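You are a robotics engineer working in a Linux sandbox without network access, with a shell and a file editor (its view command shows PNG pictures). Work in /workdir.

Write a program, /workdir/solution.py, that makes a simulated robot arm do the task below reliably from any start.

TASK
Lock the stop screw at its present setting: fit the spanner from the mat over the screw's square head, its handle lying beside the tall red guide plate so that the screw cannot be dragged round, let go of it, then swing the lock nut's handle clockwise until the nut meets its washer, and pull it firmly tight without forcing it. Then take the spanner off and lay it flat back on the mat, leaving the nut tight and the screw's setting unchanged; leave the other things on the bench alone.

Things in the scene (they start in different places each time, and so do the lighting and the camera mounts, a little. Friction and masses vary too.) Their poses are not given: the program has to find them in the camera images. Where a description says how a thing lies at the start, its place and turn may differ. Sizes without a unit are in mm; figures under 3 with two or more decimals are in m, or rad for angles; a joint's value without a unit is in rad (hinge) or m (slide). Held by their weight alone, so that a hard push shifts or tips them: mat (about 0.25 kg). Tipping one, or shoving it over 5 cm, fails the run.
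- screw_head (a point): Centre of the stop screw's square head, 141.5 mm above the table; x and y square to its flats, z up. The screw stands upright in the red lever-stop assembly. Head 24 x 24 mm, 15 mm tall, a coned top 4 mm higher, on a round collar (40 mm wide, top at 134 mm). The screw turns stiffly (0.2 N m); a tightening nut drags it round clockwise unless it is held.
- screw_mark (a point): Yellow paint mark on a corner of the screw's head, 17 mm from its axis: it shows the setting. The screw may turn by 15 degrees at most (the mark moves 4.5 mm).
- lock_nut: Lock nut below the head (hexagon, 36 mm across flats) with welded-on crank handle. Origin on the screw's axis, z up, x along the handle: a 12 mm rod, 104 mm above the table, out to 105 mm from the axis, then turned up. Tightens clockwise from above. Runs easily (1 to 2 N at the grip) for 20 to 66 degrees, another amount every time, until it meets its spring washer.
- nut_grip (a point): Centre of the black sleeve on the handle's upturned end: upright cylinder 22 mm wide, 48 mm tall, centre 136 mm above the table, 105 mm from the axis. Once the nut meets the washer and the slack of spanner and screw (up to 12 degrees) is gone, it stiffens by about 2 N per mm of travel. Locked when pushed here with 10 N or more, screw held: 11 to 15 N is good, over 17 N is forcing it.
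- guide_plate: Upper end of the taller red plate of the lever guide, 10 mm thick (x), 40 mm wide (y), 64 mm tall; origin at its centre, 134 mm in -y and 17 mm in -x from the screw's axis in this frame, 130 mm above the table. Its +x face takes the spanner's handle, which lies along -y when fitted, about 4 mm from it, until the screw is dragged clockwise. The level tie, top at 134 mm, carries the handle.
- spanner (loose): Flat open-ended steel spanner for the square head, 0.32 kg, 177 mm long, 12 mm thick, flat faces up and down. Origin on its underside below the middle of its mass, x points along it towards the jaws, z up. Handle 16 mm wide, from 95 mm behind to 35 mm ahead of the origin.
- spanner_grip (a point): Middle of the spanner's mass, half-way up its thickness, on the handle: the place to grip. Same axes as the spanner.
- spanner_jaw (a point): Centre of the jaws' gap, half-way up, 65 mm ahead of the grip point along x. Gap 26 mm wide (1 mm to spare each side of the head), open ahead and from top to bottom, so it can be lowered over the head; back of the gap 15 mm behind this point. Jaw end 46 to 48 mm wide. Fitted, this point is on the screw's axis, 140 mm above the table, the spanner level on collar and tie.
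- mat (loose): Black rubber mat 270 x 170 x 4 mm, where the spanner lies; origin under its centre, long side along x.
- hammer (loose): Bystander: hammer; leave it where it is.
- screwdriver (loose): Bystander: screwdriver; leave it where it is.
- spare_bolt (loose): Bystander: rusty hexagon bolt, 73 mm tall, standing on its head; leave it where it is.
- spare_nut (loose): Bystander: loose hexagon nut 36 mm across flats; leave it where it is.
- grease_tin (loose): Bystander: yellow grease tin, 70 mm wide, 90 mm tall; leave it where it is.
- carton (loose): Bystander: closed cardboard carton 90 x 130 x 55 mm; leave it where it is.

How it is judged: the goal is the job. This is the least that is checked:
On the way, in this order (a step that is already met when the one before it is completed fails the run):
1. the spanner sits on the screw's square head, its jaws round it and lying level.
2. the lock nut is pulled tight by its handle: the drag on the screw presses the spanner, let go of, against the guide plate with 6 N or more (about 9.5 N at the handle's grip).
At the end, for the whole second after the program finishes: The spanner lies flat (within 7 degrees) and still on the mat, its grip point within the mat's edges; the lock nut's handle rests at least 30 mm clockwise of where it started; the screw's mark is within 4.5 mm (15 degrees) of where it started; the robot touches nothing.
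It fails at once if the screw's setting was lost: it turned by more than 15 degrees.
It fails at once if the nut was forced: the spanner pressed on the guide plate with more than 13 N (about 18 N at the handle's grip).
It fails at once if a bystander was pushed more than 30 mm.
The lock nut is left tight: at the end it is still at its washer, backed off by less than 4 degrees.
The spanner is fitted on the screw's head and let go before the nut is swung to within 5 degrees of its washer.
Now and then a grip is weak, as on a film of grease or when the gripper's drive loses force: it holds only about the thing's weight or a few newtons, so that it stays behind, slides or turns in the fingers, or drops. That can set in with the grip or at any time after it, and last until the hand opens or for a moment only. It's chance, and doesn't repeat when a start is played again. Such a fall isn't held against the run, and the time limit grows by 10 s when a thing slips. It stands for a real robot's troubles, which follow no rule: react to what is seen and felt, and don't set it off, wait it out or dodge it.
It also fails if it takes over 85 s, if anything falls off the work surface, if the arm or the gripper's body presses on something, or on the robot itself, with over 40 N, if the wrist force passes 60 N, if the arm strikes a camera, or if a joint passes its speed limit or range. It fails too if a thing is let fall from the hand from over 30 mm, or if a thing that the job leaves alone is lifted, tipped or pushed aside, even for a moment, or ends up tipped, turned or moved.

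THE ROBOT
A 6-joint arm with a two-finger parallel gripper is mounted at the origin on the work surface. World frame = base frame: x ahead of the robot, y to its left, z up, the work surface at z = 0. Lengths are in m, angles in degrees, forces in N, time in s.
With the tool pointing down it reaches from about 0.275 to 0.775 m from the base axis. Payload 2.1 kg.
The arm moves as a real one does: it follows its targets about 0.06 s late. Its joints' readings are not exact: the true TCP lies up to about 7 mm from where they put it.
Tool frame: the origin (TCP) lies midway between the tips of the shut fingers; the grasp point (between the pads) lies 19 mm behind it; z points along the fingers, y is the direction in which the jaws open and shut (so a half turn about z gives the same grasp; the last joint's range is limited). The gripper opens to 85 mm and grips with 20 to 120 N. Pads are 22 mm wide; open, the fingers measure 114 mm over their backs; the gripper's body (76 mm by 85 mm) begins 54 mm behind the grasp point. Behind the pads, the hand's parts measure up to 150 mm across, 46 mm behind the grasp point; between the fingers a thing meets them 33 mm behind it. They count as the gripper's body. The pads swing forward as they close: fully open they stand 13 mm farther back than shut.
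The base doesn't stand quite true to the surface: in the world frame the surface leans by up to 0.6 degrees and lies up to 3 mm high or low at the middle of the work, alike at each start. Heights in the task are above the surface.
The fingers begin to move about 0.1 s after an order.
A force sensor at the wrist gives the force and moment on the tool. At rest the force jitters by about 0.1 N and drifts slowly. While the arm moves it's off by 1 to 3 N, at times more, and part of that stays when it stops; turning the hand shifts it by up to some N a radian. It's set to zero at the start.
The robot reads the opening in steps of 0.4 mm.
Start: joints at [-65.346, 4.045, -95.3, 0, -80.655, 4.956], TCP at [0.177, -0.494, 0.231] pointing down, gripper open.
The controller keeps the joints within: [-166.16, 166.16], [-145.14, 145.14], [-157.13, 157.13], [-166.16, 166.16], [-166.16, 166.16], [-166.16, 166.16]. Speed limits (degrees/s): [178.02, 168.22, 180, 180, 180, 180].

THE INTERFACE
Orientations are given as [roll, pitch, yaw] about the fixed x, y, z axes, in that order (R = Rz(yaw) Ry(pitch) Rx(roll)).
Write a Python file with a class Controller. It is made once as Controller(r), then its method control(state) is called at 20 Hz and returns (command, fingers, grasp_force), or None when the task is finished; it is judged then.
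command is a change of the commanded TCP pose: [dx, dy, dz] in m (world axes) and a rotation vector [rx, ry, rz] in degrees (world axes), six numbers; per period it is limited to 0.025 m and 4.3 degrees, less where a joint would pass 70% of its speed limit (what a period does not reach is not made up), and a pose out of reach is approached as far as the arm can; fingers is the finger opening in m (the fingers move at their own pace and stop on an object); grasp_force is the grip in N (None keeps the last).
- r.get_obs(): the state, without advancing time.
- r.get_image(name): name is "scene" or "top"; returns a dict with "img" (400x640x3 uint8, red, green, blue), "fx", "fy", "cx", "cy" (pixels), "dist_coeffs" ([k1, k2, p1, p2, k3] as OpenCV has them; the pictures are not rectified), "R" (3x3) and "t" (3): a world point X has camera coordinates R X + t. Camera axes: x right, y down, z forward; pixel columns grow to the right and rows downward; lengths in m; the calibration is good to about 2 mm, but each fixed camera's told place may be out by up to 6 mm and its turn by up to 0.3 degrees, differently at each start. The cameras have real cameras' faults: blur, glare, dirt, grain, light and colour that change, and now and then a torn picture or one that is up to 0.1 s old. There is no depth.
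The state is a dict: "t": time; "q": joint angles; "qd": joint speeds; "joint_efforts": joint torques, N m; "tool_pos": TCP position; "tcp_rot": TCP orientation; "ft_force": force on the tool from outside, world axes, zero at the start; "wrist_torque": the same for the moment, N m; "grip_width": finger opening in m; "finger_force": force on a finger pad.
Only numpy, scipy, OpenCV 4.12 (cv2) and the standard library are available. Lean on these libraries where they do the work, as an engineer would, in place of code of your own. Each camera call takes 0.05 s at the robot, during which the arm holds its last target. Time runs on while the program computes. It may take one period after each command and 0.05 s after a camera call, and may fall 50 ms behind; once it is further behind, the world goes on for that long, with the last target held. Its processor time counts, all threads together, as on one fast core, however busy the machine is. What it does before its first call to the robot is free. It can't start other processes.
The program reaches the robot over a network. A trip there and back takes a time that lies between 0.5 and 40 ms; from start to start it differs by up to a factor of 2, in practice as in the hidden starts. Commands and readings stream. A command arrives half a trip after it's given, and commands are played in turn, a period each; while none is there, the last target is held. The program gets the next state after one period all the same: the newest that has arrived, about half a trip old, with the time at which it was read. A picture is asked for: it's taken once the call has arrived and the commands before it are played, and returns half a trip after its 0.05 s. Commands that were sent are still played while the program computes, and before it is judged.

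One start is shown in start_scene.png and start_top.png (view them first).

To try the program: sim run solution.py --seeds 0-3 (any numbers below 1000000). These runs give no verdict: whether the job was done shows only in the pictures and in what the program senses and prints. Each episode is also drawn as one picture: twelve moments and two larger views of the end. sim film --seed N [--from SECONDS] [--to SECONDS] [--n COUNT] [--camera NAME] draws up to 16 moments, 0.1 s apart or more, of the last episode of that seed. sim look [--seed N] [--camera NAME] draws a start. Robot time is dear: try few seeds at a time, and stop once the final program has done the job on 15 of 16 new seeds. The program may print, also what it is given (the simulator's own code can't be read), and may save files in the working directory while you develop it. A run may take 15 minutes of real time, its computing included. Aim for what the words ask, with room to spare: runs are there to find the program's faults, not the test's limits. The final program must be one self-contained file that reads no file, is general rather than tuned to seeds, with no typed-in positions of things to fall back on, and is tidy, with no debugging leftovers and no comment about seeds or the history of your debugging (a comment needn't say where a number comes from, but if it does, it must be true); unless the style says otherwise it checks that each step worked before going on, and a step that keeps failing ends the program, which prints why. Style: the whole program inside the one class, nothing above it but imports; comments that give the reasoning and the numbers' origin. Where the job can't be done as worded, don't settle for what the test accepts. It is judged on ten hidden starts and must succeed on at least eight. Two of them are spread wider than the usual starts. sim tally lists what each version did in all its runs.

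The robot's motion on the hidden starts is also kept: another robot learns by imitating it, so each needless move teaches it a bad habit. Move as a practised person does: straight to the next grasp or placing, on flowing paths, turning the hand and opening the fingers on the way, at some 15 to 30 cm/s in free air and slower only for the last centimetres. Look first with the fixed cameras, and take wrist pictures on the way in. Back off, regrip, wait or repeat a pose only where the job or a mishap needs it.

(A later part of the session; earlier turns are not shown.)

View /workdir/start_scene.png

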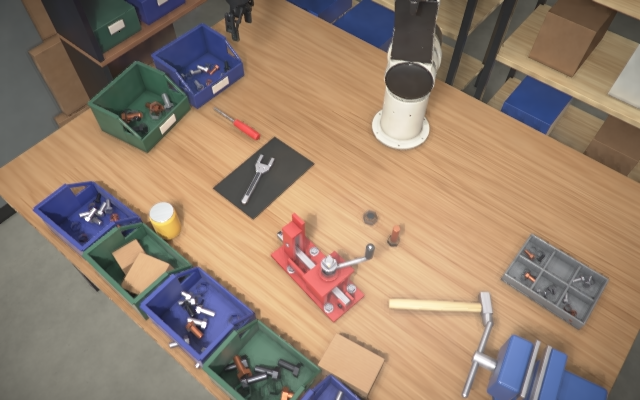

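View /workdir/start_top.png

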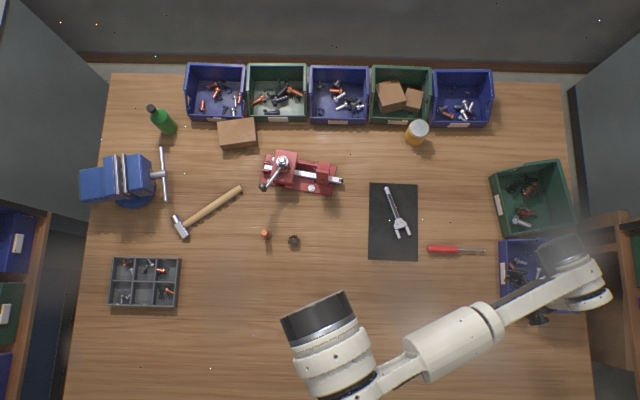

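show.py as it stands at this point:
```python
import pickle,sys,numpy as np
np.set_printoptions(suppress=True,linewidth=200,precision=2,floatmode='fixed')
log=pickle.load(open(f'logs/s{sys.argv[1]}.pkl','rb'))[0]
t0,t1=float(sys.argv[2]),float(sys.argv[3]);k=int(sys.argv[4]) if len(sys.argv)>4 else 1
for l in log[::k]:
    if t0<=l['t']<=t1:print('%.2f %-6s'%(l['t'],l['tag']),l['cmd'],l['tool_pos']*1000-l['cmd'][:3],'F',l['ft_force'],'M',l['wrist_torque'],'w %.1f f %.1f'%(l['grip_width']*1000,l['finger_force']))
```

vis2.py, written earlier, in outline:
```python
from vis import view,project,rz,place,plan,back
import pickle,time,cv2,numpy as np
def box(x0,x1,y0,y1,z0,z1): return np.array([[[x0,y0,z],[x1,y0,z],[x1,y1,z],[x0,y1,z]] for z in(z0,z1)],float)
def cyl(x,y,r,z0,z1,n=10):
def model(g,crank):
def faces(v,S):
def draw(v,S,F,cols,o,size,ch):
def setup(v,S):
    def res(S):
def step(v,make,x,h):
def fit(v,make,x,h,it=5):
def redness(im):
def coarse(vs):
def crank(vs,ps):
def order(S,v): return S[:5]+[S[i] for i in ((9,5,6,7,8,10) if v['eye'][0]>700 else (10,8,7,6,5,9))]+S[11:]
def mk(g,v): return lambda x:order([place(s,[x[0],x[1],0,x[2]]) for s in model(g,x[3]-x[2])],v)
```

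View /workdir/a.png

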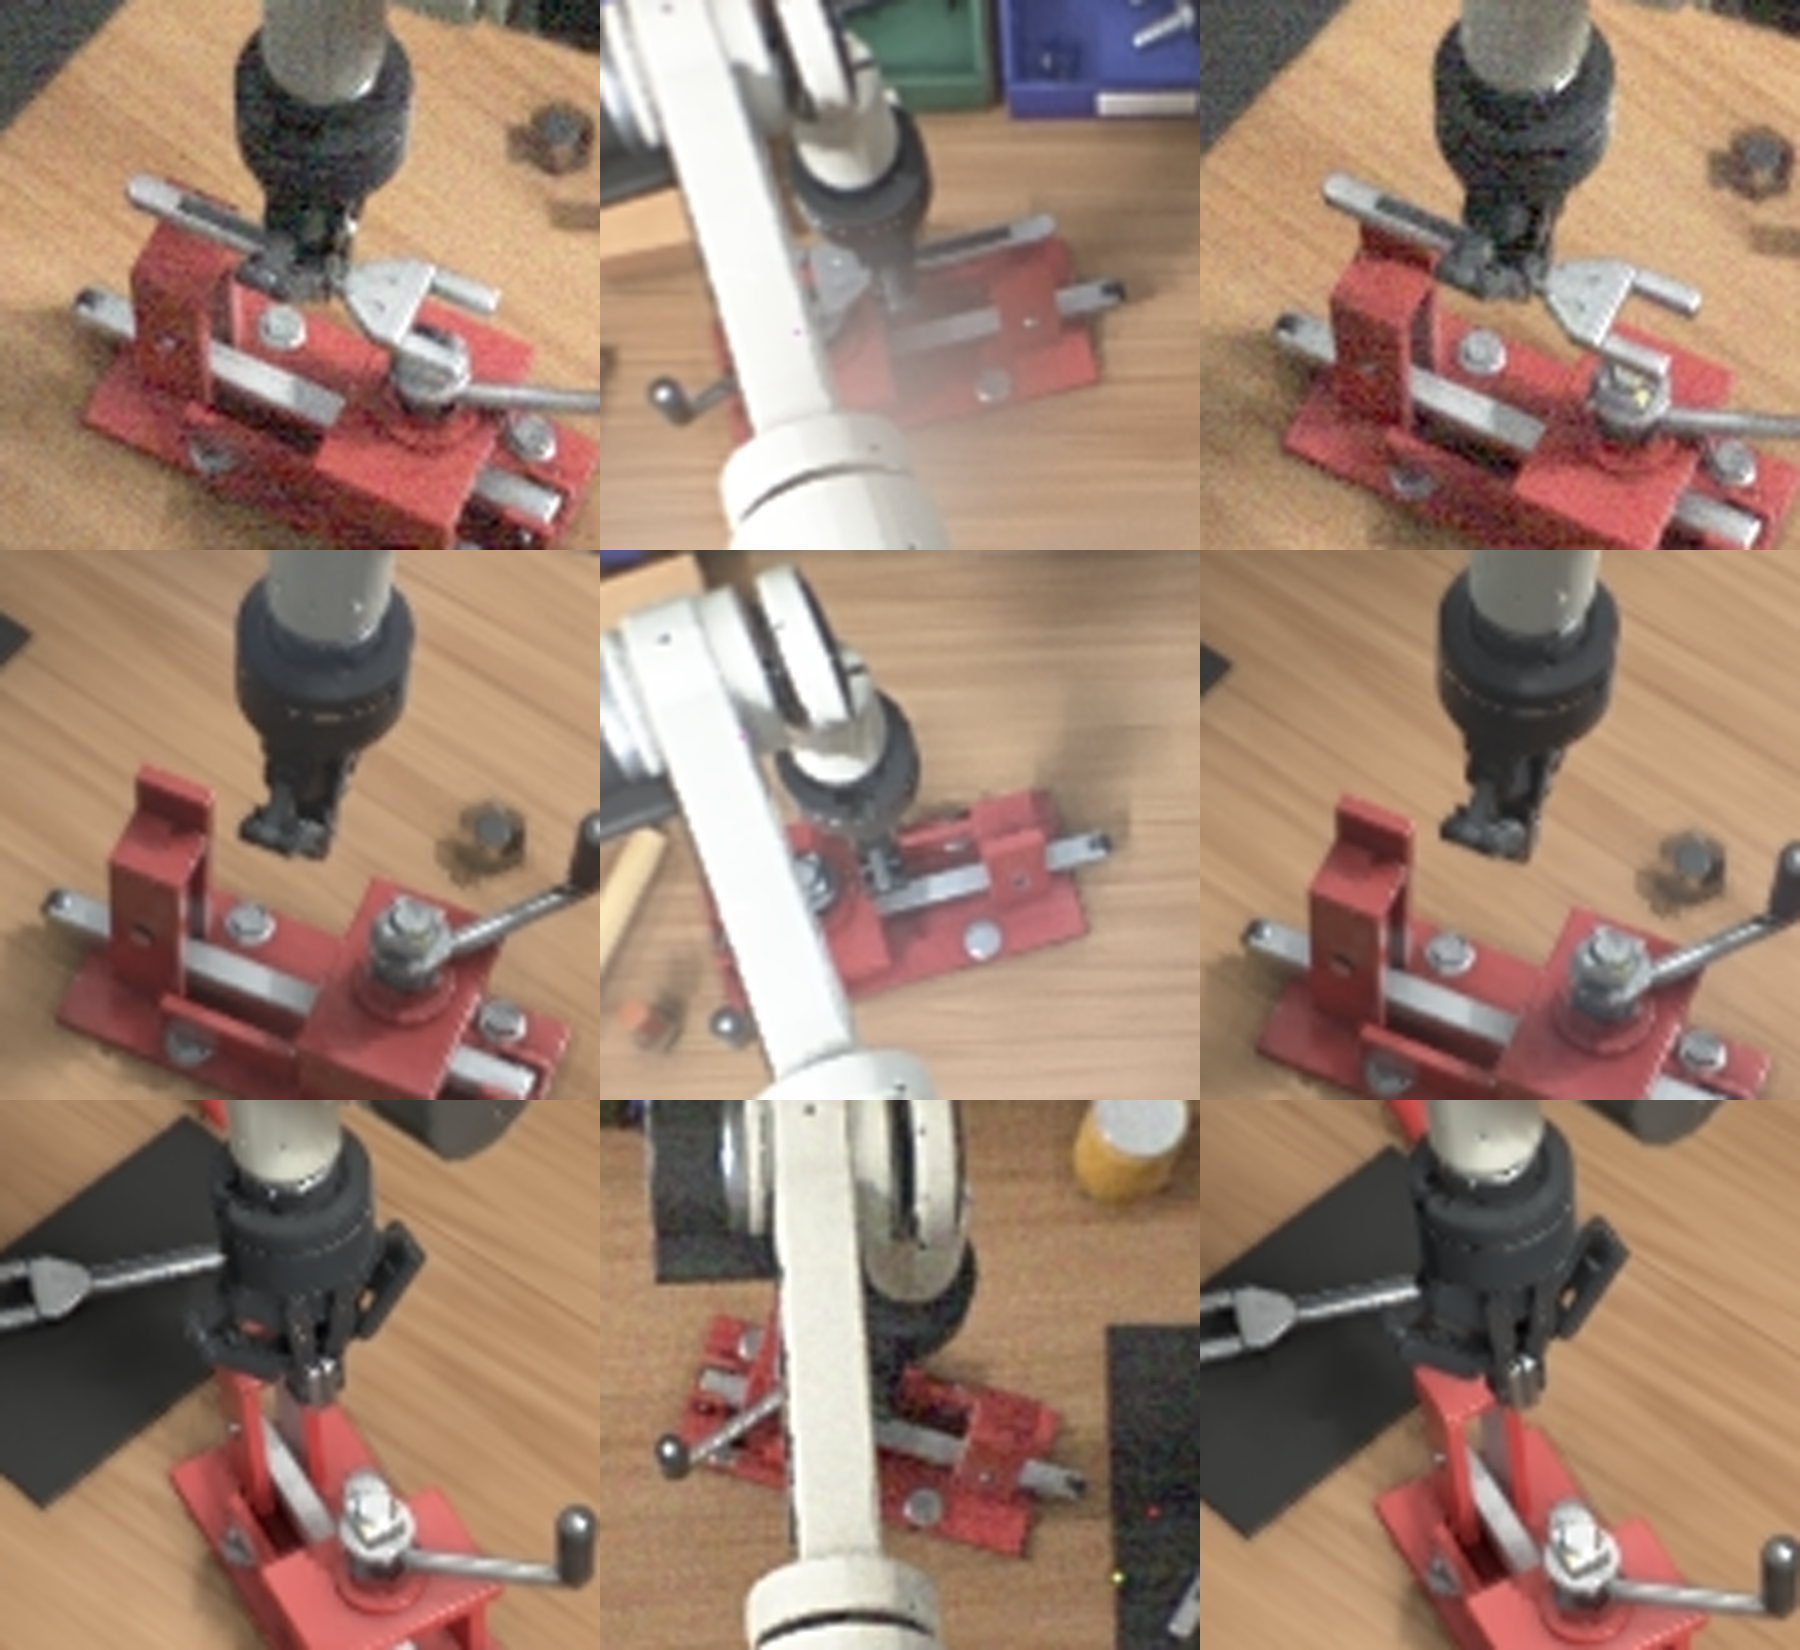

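```bash
cd /workdir; python3 show.py 1 2.7 5.2;echo; python3 show.py 2 2.4 5.2
```

View /workdir/pics/film_19_1.png

```text
2.72 go     [ 495.39 -230.03   35.17   -9.85] [-2.33 -0.69 11.69] F [3.28 5.42 0.29] M [ 0.07 -0.07  0.12] w 45.0 f 0.0
2.77 go     [ 496.69 -228.95   26.61   -9.60] [-1.43  0.68  9.32] F [ 2.26  6.29 -0.41] M [ 0.05 -0.01  0.09] w 45.0 f 0.0
2.82 go     [ 497.25 -228.50   19.87   -9.50] [-0.59  1.36  7.08] F [2.44 5.77 0.07] M [ 0.06 -0.04  0.10] w 45.0 f 0.0
2.87 go     [ 497.39 -228.38   15.15   -9.47] [-0.19  1.49  4.79] F [ 2.76  6.37 -0.86] M [ 0.03 -0.03  0.09] w 45.0 f 0.0
2.92 touch  [ 497.40 -228.37   14.00   -9.47] [-0.29  1.41  1.12] F [ 2.28  5.55 -1.13] M [ 0.03 -0.03  0.10] w 45.0 f 0.0
2.97 touch  [ 497.40 -228.37   13.00   -9.47] [-0.43  1.17  0.35] F [ 0.78  8.83 15.91] M [0.28 0.36 0.04] w 45.0 f 7.9
3.02 touch  [ 497.40 -228.37   12.00   -9.47] [-0.34  0.95  1.39] F [-0.96 12.25 11.84] M [ 1.00  0.65 -0.00] w 45.0 f 5.9
3.07 touch  [ 497.40 -228.37   11.00   -9.47] [-0.10  0.82  2.42] F [-3.17 11.31 11.99] M [ 0.84  1.04 -0.02] w 45.0 f 5.9
3.12 touch  [ 497.40 -228.37   10.00   -9.47] [0.23 0.61 3.33] F [-5.03 11.27 15.71] M [ 0.75  1.47 -0.07] w 45.0 f 7.7
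3.17 touch  [ 497.40 -228.37   10.00   -9.47] [0.30 0.52 3.08] F [-6.36 12.55 23.17] M [ 0.81  1.70 -0.11] w 45.0 f 11.6
3.22 touch  [ 497.40 -228.37   10.00   -9.47] [0.31 0.49 3.03] F [-6.41 12.88 23.26] M [ 0.85  1.74 -0.13] w 45.0 f 11.5
3.27 touch  [ 497.40 -228.37   10.00   -9.47] [0.30 0.50 3.02] F [-6.50 12.87 23.20] M [ 0.87  1.75 -0.12] w 45.0 f 11.6
3.32 touch  [ 497.40 -228.37   10.00   -9.47] [0.31 0.50 3.02] F [-6.55 12.92 23.22] M [ 0.87  1.75 -0.12] w 45.0 f 11.6
3.37 touch  [ 497.40 -228.37   10.00   -9.47] [0.31 0.51 3.02] F [-6.54 12.86 23.30] M [ 0.85  1.75 -0.11] w 45.0 f 11.6
3.42 up     [ 497.40 -228.37   10.00   -9.47] [0.31 0.49 3.02] F [-6.45 12.97 23.25] M [ 0.86  1.74 -0.11] w 45.0 f 11.6
3.47 up     [ 497.40 -228.37   10.50   -9.47] [0.30 0.50 2.51] F [-6.48 12.84 23.24] M [ 0.87  1.77 -0.11] w 45.0 f 11.6
3.52 up     [ 497.40 -228.37   11.00   -9.47] [0.31 0.51 2.05] F [-6.88 13.00 21.22] M [ 0.93  1.79 -0.10] w 45.0 f 10.6
3.57 up     [ 497.40 -228.37   11.50   -9.47] [0.29 0.52 1.73] F [-5.70 12.70 15.85] M [ 0.99  1.57 -0.09] w 45.0 f 8.0
3.62 up     [ 497.40 -228.37   12.00   -9.47] [0.38 0.47 1.44] F [-3.00 10.44 10.45] M [ 0.68  1.06 -0.03] w 45.0 f 5.3
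3.67 up     [ 497.40 -228.37   12.50   -9.47] [0.50 0.39 1.14] F [-0.07  8.32  4.84] M [0.36 0.43 0.05] w 45.0 f 2.3
3.72 up     [ 497.40 -228.37   13.00   -9.47] [0.59 0.30 0.83] F [2.44 5.73 0.06] M [ 0.02 -0.01  0.12] w 45.0 f 0.0
3.77 up     [ 497.40 -228.37   13.50   -9.47] [0.64 0.19 0.51] F [ 2.37  5.94 -0.17] M [ 0.00 -0.02  0.09] w 45.0 f 0.0
3.82 up     [ 497.40 -228.37   14.00   -9.47] [0.58 0.08 0.19] F [ 2.69  5.79 -0.16] M [ 0.03 -0.00  0.11] w 45.0 f 0.0
3.87 up     [ 497.40 -228.37   14.50   -9.47] [ 0.29  0.09 -0.07] F [ 2.30  5.89 -0.26] M [0.03 0.00 0.11] w 45.0 f 0.0
3.92 up     [ 497.40 -228.37   15.00   -9.47] [ 0.04  0.08 -0.27] F [ 2.23  5.96 -0.11] M [ 0.02 -0.00  0.10] w 45.0 f 0.0
3.97 close  [ 497.40 -228.37   15.50   -9.47] [-0.17  0.09 -0.46] F [ 2.42  5.85 -0.28] M [ 0.04 -0.02  0.12] w 45.0 f 0.0
4.02 close  [ 497.40 -228.37   15.50   -9.47] [-0.24  0.08 -0.07] F [ 2.26  5.85 -0.09] M [ 0.01 -0.02  0.10] w 45.0 f 0.0
4.07 close  [ 497.40 -228.37   15.50   -9.47] [-0.11  0.01  0.19] F [2.54 5.95 0.10] M [ 0.03 -0.01  0.12] w 45.0 f 0.0
4.12 close  [ 497.40 -228.37   15.50   -9.47] [-0.02 -0.05  0.28] F [ 2.48  5.84 -0.03] M [ 0.03 -0.01  0.11] w 39.2 f 0.0
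4.17 close  [ 497.40 -228.37   15.50   -9.47] [ 0.03 -0.07  0.33] F [ 2.31  5.83 -0.24] M [ 0.02 -0.01  0.12] w 31.8 f 0.0
4.22 close  [ 497.40 -228.37   15.50   -9.47] [ 0.07 -0.16  0.40] F [1.32 3.13 3.84] M [-0.58  0.18  0.10] w 24.1 f 2.3
4.27 close  [ 497.40 -228.37   15.50   -9.47] [ 0.21 -0.69  0.67] F [1.95 3.10 3.76] M [-0.51  0.12  0.09] w 16.7 f 1.9
4.32 close  [ 497.40 -228.37   15.50   -9.47] [ 0.29 -0.77  0.74] F [2.31 4.90 1.31] M [-0.16  0.01  0.12] w 9.3 f 0.7
4.37 close  [ 497.40 -228.37   15.50   -9.47] [ 0.23 -0.76  0.71] F [2.38 5.77 0.11] M [ 0.01 -0.01  0.11] w 1.6 f 0.0
4.42 close  [ 497.40 -228.37   15.50   -9.47] [ 0.22 -0.74  0.71] F [2.42 5.86 0.03] M [ 0.03 -0.03  0.11] w 0.0 f 0.0
4.47 close  [ 497.40 -228.37   15.50   -9.47] [ 0.22 -0.72  0.70] F [ 2.32  5.93 -0.13] M [ 0.04 -0.01  0.11] w 0.0 f 0.0
4.52 close  [ 497.40 -228.37   15.50   -9.47] [ 0.24 -0.74  0.71] F [ 2.38  5.87 -0.09] M [0.02 0.01 0.11] w 0.0 f 0.0
4.57 close  [ 497.40 -228.37   15.50   -9.47] [ 0.24 -0.74  0.71] F [ 2.31  5.93 -0.08] M [ 0.04 -0.01  0.10] w 0.0 f 0.0
4.62 close  [ 497.40 -228.37   15.50   -9.47] [ 0.23 -0.74  0.71] F [ 2.33  5.85 -0.12] M [ 0.02 -0.02  0.10] w 0.0 f 0.0
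4.67 carry  [ 497.40 -228.37   15.50   -9.47] [ 0.23 -0.74  0.72] F [ 2.27  5.82 -0.07] M [ 0.02 -0.01  0.10] w 0.0 f 0.0
4.72 carry  [ 497.40 -228.36   17.75   -9.47] [ 0.04 -0.68 -1.52] F [ 2.67  5.70 -0.32] M [ 0.01 -0.03  0.10] w 0.0 f 0.0
4.77 carry  [ 497.40 -228.32   22.25   -9.48] [-0.86 -0.31 -5.25] F [ 2.48  5.79 -1.10] M [ 0.02 -0.01  0.10] w 0.0 f 0.0
4.82 carry  [ 497.40 -228.16   29.00   -9.51] [-1.69 -0.10 -8.82] F [ 2.23  5.91 -1.48] M [ 0.03 -0.02  0.10] w 0.0 f 0.0
4.87 carry  [ 497.41 -227.79   37.99   -9.58] [ -1.97  -0.33 -11.54] F [ 2.51  5.89 -1.34] M [0.02 0.00 0.10] w 0.0 f 0.0
4.92 carry  [ 497.43 -227.04   49.20   -9.72] [ -1.78  -0.97 -13.55] F [ 2.12  5.76 -1.34] M [ 0.03 -0.01  0.09] w 0.0 f 0.0
4.97 carry  [ 497.45 -225.67   62.60   -9.98] [ -1.53  -1.84 -15.43] F [ 2.18  4.60 -0.63] M [ 0.01 -0.02  0.09] w 0.0 f 0.0
5.02 carry  [ 497.50 -223.66   76.39  -10.36] [ -1.32  -2.76 -15.76] F [2.00 4.77 0.12] M [0.00 0.01 0.12] w 0.0 f 0.0
5.07 carry  [ 497.55 -220.99   90.03  -10.86] [ -0.90  -3.68 -14.90] F [1.79 5.12 0.03] M [0.00 0.00 0.09] w 0.0 f 0.0
5.12 carry  [ 497.62 -217.59  103.43  -11.49] [ -0.47  -4.66 -13.80] F [2.33 5.03 0.06] M [-0.01 -0.01  0.11] w 0.0 f 0.0
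5.17 carry  [ 497.71 -213.41  116.52  -12.28] [ -0.25  -5.60 -12.92] F [2.22 4.77 0.41] M [ 0.00 -0.01  0.09] w 0.0 f 0.0

2.40 go     [ 452.37 -308.09   33.31  -37.96] [-1.22 -0.03 11.60] F [ 0.08  1.78 -0.20] M [ 0.01 -0.05 -0.00] w 45.0 f 0.0
2.45 go     [ 453.34 -307.43   25.05  -37.84] [-0.24  0.85  9.22] F [ 0.40  1.33 -0.75] M [-0.00 -0.03 -0.01] w 45.0 f 0.0
2.50 go     [ 453.72 -307.18   18.71  -37.80] [0.05 1.38 6.66] F [ 0.46  1.30 -0.81] M [ 0.02 -0.00 -0.01] w 45.0 f 0.0
2.55 go     [ 453.81 -307.12   14.44  -37.79] [-0.00  1.47  4.17] F [-0.23  0.86 -0.54] M [-0.03  0.02 -0.03] w 45.0 f 0.0
2.60 touch  [ 453.81 -307.12   14.00  -37.79] [-0.18  1.45  0.25] F [ 0.43  1.19 -1.08] M [-0.00 -0.01 -0.01] w 45.0 f 0.0
2.65 touch  [ 453.81 -307.12   13.00  -37.79] [-0.30  1.21  0.27] F [-0.43  5.85 16.90] M [ 0.58  0.36 -0.08] w 45.0 f 8.8
2.70 touch  [ 453.81 -307.12   12.00  -37.79] [-0.19  1.11  1.45] F [-3.18  8.33 10.16] M [ 1.21  0.77 -0.18] w 45.0 f 4.9
2.75 touch  [ 453.81 -307.12   11.00  -37.79] [-0.10  1.05  2.43] F [-5.53  9.76 12.20] M [ 1.42  1.31 -0.24] w 45.0 f 6.0
2.80 touch  [ 453.81 -307.12   10.00  -37.79] [-0.06  1.01  3.23] F [-8.04 11.15 20.54] M [ 1.52  1.85 -0.30] w 45.0 f 10.2
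2.85 touch  [ 453.81 -307.12   10.00  -37.79] [-0.01  0.94  3.05] F [-9.36 12.10 29.38] M [ 1.54  2.22 -0.34] w 45.0 f 14.7
2.90 touch  [ 453.81 -307.12   10.00  -37.79] [-0.02  0.94  3.01] F [-9.52 12.27 29.25] M [ 1.61  2.25 -0.34] w 45.0 f 14.6
2.95 touch  [ 453.81 -307.12   10.00  -37.79] [-0.01  0.94  3.01] F [-9.59 12.23 29.38] M [ 1.62  2.27 -0.33] w 45.0 f 14.6
3.00 touch  [ 453.81 -307.12   10.00  -37.79] [-0.02  0.95  3.00] F [-9.50 12.36 29.41] M [ 1.61  2.29 -0.34] w 45.0 f 14.6
3.05 touch  [ 453.81 -307.12   10.00  -37.79] [-0.01  0.94  3.01] F [-9.54 12.37 29.37] M [ 1.62  2.29 -0.35] w 45.0 f 14.6
3.10 up     [ 453.81 -307.12   10.00  -37.79] [0.00 0.95 3.01] F [-9.60 12.40 29.23] M [ 1.61  2.28 -0.33] w 45.0 f 14.6
3.15 up     [ 453.81 -307.12   10.50  -37.79] [-0.01  0.94  2.51] F [-9.41 12.39 29.33] M [ 1.62  2.27 -0.35] w 45.0 f 14.6
3.20 up     [ 453.81 -307.12   11.00  -37.79] [0.00 0.94 2.06] F [-9.79 12.56 26.22] M [ 1.70  2.27 -0.33] w 45.0 f 13.1
3.25 up     [ 453.81 -307.12   11.50  -37.79] [-0.01  0.96  1.71] F [-8.70 12.01 19.76] M [ 1.77  1.99 -0.32] w 45.0 f 9.8
3.30 up     [ 453.81 -307.12   12.00  -37.79] [-0.01  0.98  1.37] F [-7.38 11.25 14.13] M [ 1.70  1.68 -0.30] w 45.0 f 7.0
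3.35 up     [ 453.81 -307.12   12.50  -37.79] [0.23 0.75 1.04] F [-1.91  3.99  6.84] M [ 0.53  0.60 -0.11] w 45.0 f 3.5
3.40 up     [ 453.81 -307.12   13.00  -37.79] [0.45 0.54 0.70] F [-0.18  1.65  1.13] M [ 0.09  0.10 -0.03] w 45.0 f 0.4
3.45 up     [ 453.81 -307.12   13.50  -37.79] [0.59 0.33 0.40] F [0.12 1.14 0.07] M [-0.01  0.00 -0.02] w 45.0 f 0.0
3.50 up     [ 453.81 -307.12   14.00  -37.79] [0.61 0.19 0.10] F [0.37 1.06 0.09] M [-0.01 -0.03 -0.01] w 45.0 f 0.0
3.55 up     [ 453.81 -307.12   14.50  -37.79] [ 0.37  0.18 -0.15] F [0.41 1.08 0.10] M [ 0.00  0.01 -0.00] w 45.0 f 0.0
3.60 up     [ 453.81 -307.12   15.00  -37.79] [ 0.11  0.22 -0.34] F [0.25 1.09 0.17] M [-0.03  0.01 -0.03] w 45.0 f 0.0
3.65 close  [ 453.81 -307.12   15.50  -37.79] [-0.07  0.22 -0.47] F [ 0.28  0.96 -0.01] M [-0.01  0.01 -0.01] w 45.0 f 0.0
3.70 close  [ 453.81 -307.12   15.50  -37.79] [-0.10  0.16 -0.04] F [0.23 1.00 0.20] M [-0.03  0.01 -0.02] w 45.0 f 0.0
3.75 close  [ 453.81 -307.12   15.50  -37.79] [0.04 0.04 0.24] F [0.21 1.12 0.25] M [-0.02  0.02 -0.02] w 45.0 f 0.0
3.80 close  [ 453.81 -307.12   15.50  -37.79] [ 0.09 -0.04  0.33] F [0.37 1.12 0.08] M [-0.02  0.00 -0.01] w 39.2 f 0.0
3.85 close  [ 453.81 -307.12   15.50  -37.79] [ 0.09 -0.10  0.36] F [0.24 1.14 0.05] M [-0.02 -0.01 -0.02] w 31.8 f 0.0
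3.90 close  [ 453.81 -307.12   15.50  -37.79] [ 0.10 -0.13  0.39] F [ 0.23  1.09 -0.03] M [-0.02 -0.00 -0.01] w 24.1 f 0.0
3.95 close  [ 453.81 -307.12   15.50  -37.79] [-0.09 -0.59  0.57] F [-2.25 -1.83  4.61] M [-0.60  0.51 -0.02] w 16.7 f 2.2
4.00 close  [ 453.81 -307.12   15.50  -37.79] [-0.07 -0.74  0.65] F [-0.00  0.72  0.75] M [-0.11  0.08 -0.01] w 9.3 f 0.3
4.05 close  [ 453.81 -307.12   15.50  -37.79] [-0.05 -0.74  0.66] F [0.31 1.06 0.08] M [-0.01  0.01  0.00] w 1.6 f 0.0
4.10 close  [ 453.81 -307.12   15.50  -37.79] [-0.06 -0.74  0.64] F [ 0.25  1.07 -0.02] M [-0.01  0.01 -0.03] w 0.0 f 0.0
4.15 close  [ 453.81 -307.12   15.50  -37.79] [-0.06 -0.74  0.65] F [0.22 1.18 0.02] M [-0.01  0.02 -0.01] w 0.0 f 0.0
4.20 close  [ 453.81 -307.12   15.50  -37.79] [-0.06 -0.74  0.64] F [0.20 1.09 0.05] M [-0.01  0.00 -0.01] w 0.0 f 0.0
4.25 close  [ 453.81 -307.12   15.50  -37.79] [-0.06 -0.74  0.65] F [ 0.21  1.10 -0.04] M [-0.01 -0.02 -0.00] w 0.0 f 0.0
4.30 close  [ 453.81 -307.12   15.50  -37.79] [-0.07 -0.74  0.65] F [0.28 1.00 0.04] M [-0.00  0.00  0.01] w 0.0 f 0.0
4.35 carry  [ 453.81 -307.12   15.50  -37.79] [-0.06 -0.74  0.65] F [0.23 1.10 0.05] M [0.01 0.01 0.00] w 0.0 f 0.0
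4.40 carry  [ 453.81 -307.11   17.75  -37.78] [-0.15 -0.70 -1.57] F [ 0.39  0.93 -0.27] M [-0.02 -0.04 -0.00] w 0.0 f 0.0
4.45 carry  [ 453.82 -307.08   22.25  -37.77] [-0.89 -0.20 -5.28] F [ 0.24  1.43 -0.96] M [-0.02  0.00  0.01] w 0.0 f 0.0
4.50 carry  [ 453.85 -306.98   29.00  -37.73] [-1.60  0.16 -8.78] F [-0.44  1.77 -0.71] M [ 0.01  0.01 -0.02] w 0.0 f 0.0
4.55 carry  [ 453.93 -306.73   37.98  -37.62] [ -1.87   0.06 -11.48] F [ 0.06  1.45 -1.43] M [0.00 0.01 0.01] w 0.0 f 0.0
4.60 carry  [ 454.08 -306.23   49.20  -37.39] [ -1.80  -0.46 -13.48] F [ 0.31  1.01 -0.68] M [-0.02  0.01 -0.01] w 0.0 f 0.0
4.65 carry  [ 454.37 -305.32   62.59  -36.99] [ -1.73  -1.15 -15.33] F [ 0.23  0.57 -0.34] M [-0.00  0.00 -0.00] w 0.0 f 0.0
4.70 carry  [ 454.78 -303.98   76.37  -36.39] [ -1.69  -1.83 -15.65] F [0.05 0.54 0.34] M [-0.01  0.01 -0.01] w 0.0 f 0.0
4.75 carry  [ 455.33 -302.20   89.98  -35.61] [ -1.45  -2.60 -14.76] F [0.63 0.89 0.15] M [-0.00  0.01 -0.03] w 0.0 f 0.0
4.80 carry  [ 456.03 -299.94  103.35  -34.61] [ -1.19  -3.36 -13.62] F [ 0.57  1.47 -0.25] M [-0.03  0.02 -0.03] w 0.0 f 0.0
4.85 carry  [ 456.90 -297.17  116.39  -33.38] [ -1.12  -4.06 -12.70] F [ 0.26  1.69 -0.38] M [-0.04  0.00 -0.01] w 0.0 f 0.0
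4.90 carry  [ 457.93 -293.85  128.99  -31.91] [ -1.23  -4.69 -12.01] F [0.07 0.82 0.05] M [-0.02  0.01  0.00] w 0.0 f 0.0
4.95 carry  [ 459.13 -289.95  141.03  -30.18] [ -1.43  -5.31 -11.39] F [ 0.00  1.08 -0.39] M [-0.04  0.02 -0.01] w 0.0 f 0.0
5.00 carry  [ 460.52 -285.49  152.38  -28.21] [ -1.63  -5.95 -10.66] F [-0.52  0.75 -1.53] M [-0.02  0.00 -0.02] w 0.0 f 0.0
5.05 carry  [ 462.07 -280.47  162.93  -25.99] [-1.80 -6.54 -9.80] F [-0.62  1.34 -0.22] M [-0.01  0.02 -0.02] w 0.0 f 0.0
5.10 carry  [ 463.79 -274.93  172.56  -23.53] [-1.92 -7.11 -8.78] F [ 0.78  0.66 -0.75] M [-0.01 -0.00 -0.01] w 0.0 f 0.0
5.15 carry  [ 465.65 -268.94  181.23  -20.88] [-2.05 -7.60 -7.72] F [-0.54  0.78 -0.09] M [-0.01  0.01 -0.04] w 0.0 f 0.0
5.20 carry  [ 467.63 -262.55  188.89  -18.05] [-2.15 -8.03 -6.60] F [ 0.25  1.42 -0.64] M [-0.02  0.00 -0.01] w 0.0 f 0.0
```

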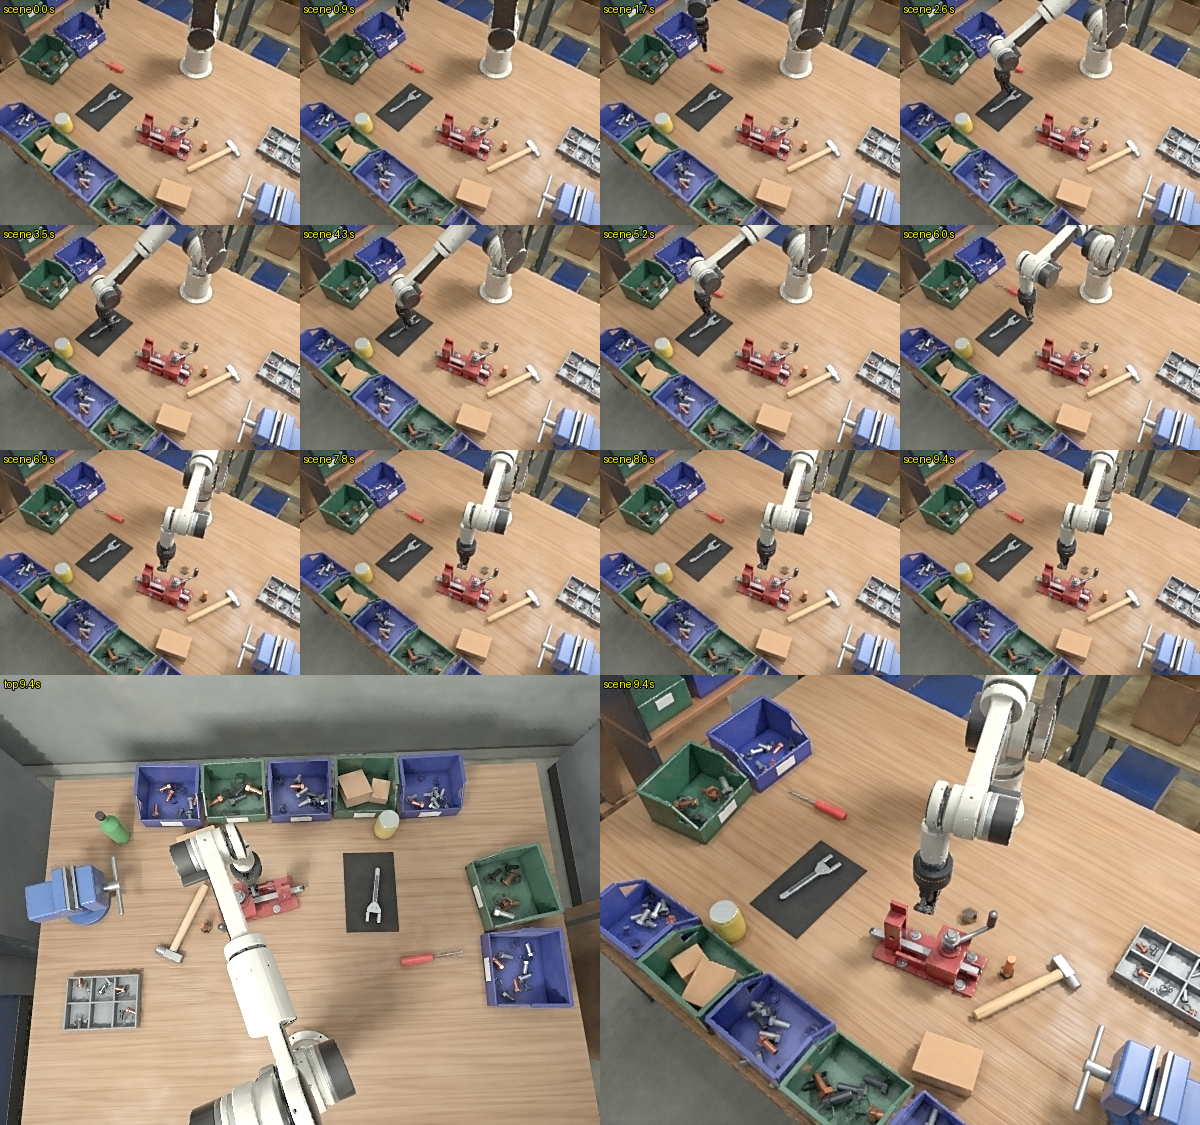

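```bash
cd /workdir; python3 - <<'E'
from vis2 import *
T=[]
for s in range(3):
    log,pics,info=pickle.load(open(f'logs/s{s}.pkl','rb'));r=[]
    for (tag,n,sh,st),p in zip([pics[2],pics[3],pics[1]],[pics[2][3]['tool_pos']*1000+[0,0,90],pics[2][3]['tool_pos']*1000+[0,0,90],np.zeros(3)+[0,0,20]]):
        v=view(sh);u=project(v,p).round().astype(int)-(60,60)
        im=cv2.resize(v['img'][u[1]:u[1]+120,u[0]:u[0]+120].astype(np.uint8),None,fx=5,fy=5,interpolation=cv2.INTER_CUBIC)
        a=np.linspace(0,6.28,60);p0=st['tool_pos']*1000 if tag else np.zeros(3)
        for z,R in ([(0,8),(100,40),(165,42),(165,30),(220,30)] if tag else [(0,95),(10,95)]):
            for q in (project(v,p0+np.c_[R*np.cos(a),R*np.sin(a),0*a+z])-u+.5)*5-.5: cv2.circle(im,tuple(q.round().astype(int).tolist()),1,(0,255,0))
        r.append(im)
    T.append(np.hstack(r))
cv2.imwrite('a.png',np.vstack(T)[...,::-1])
E
```

View /workdir/a.png

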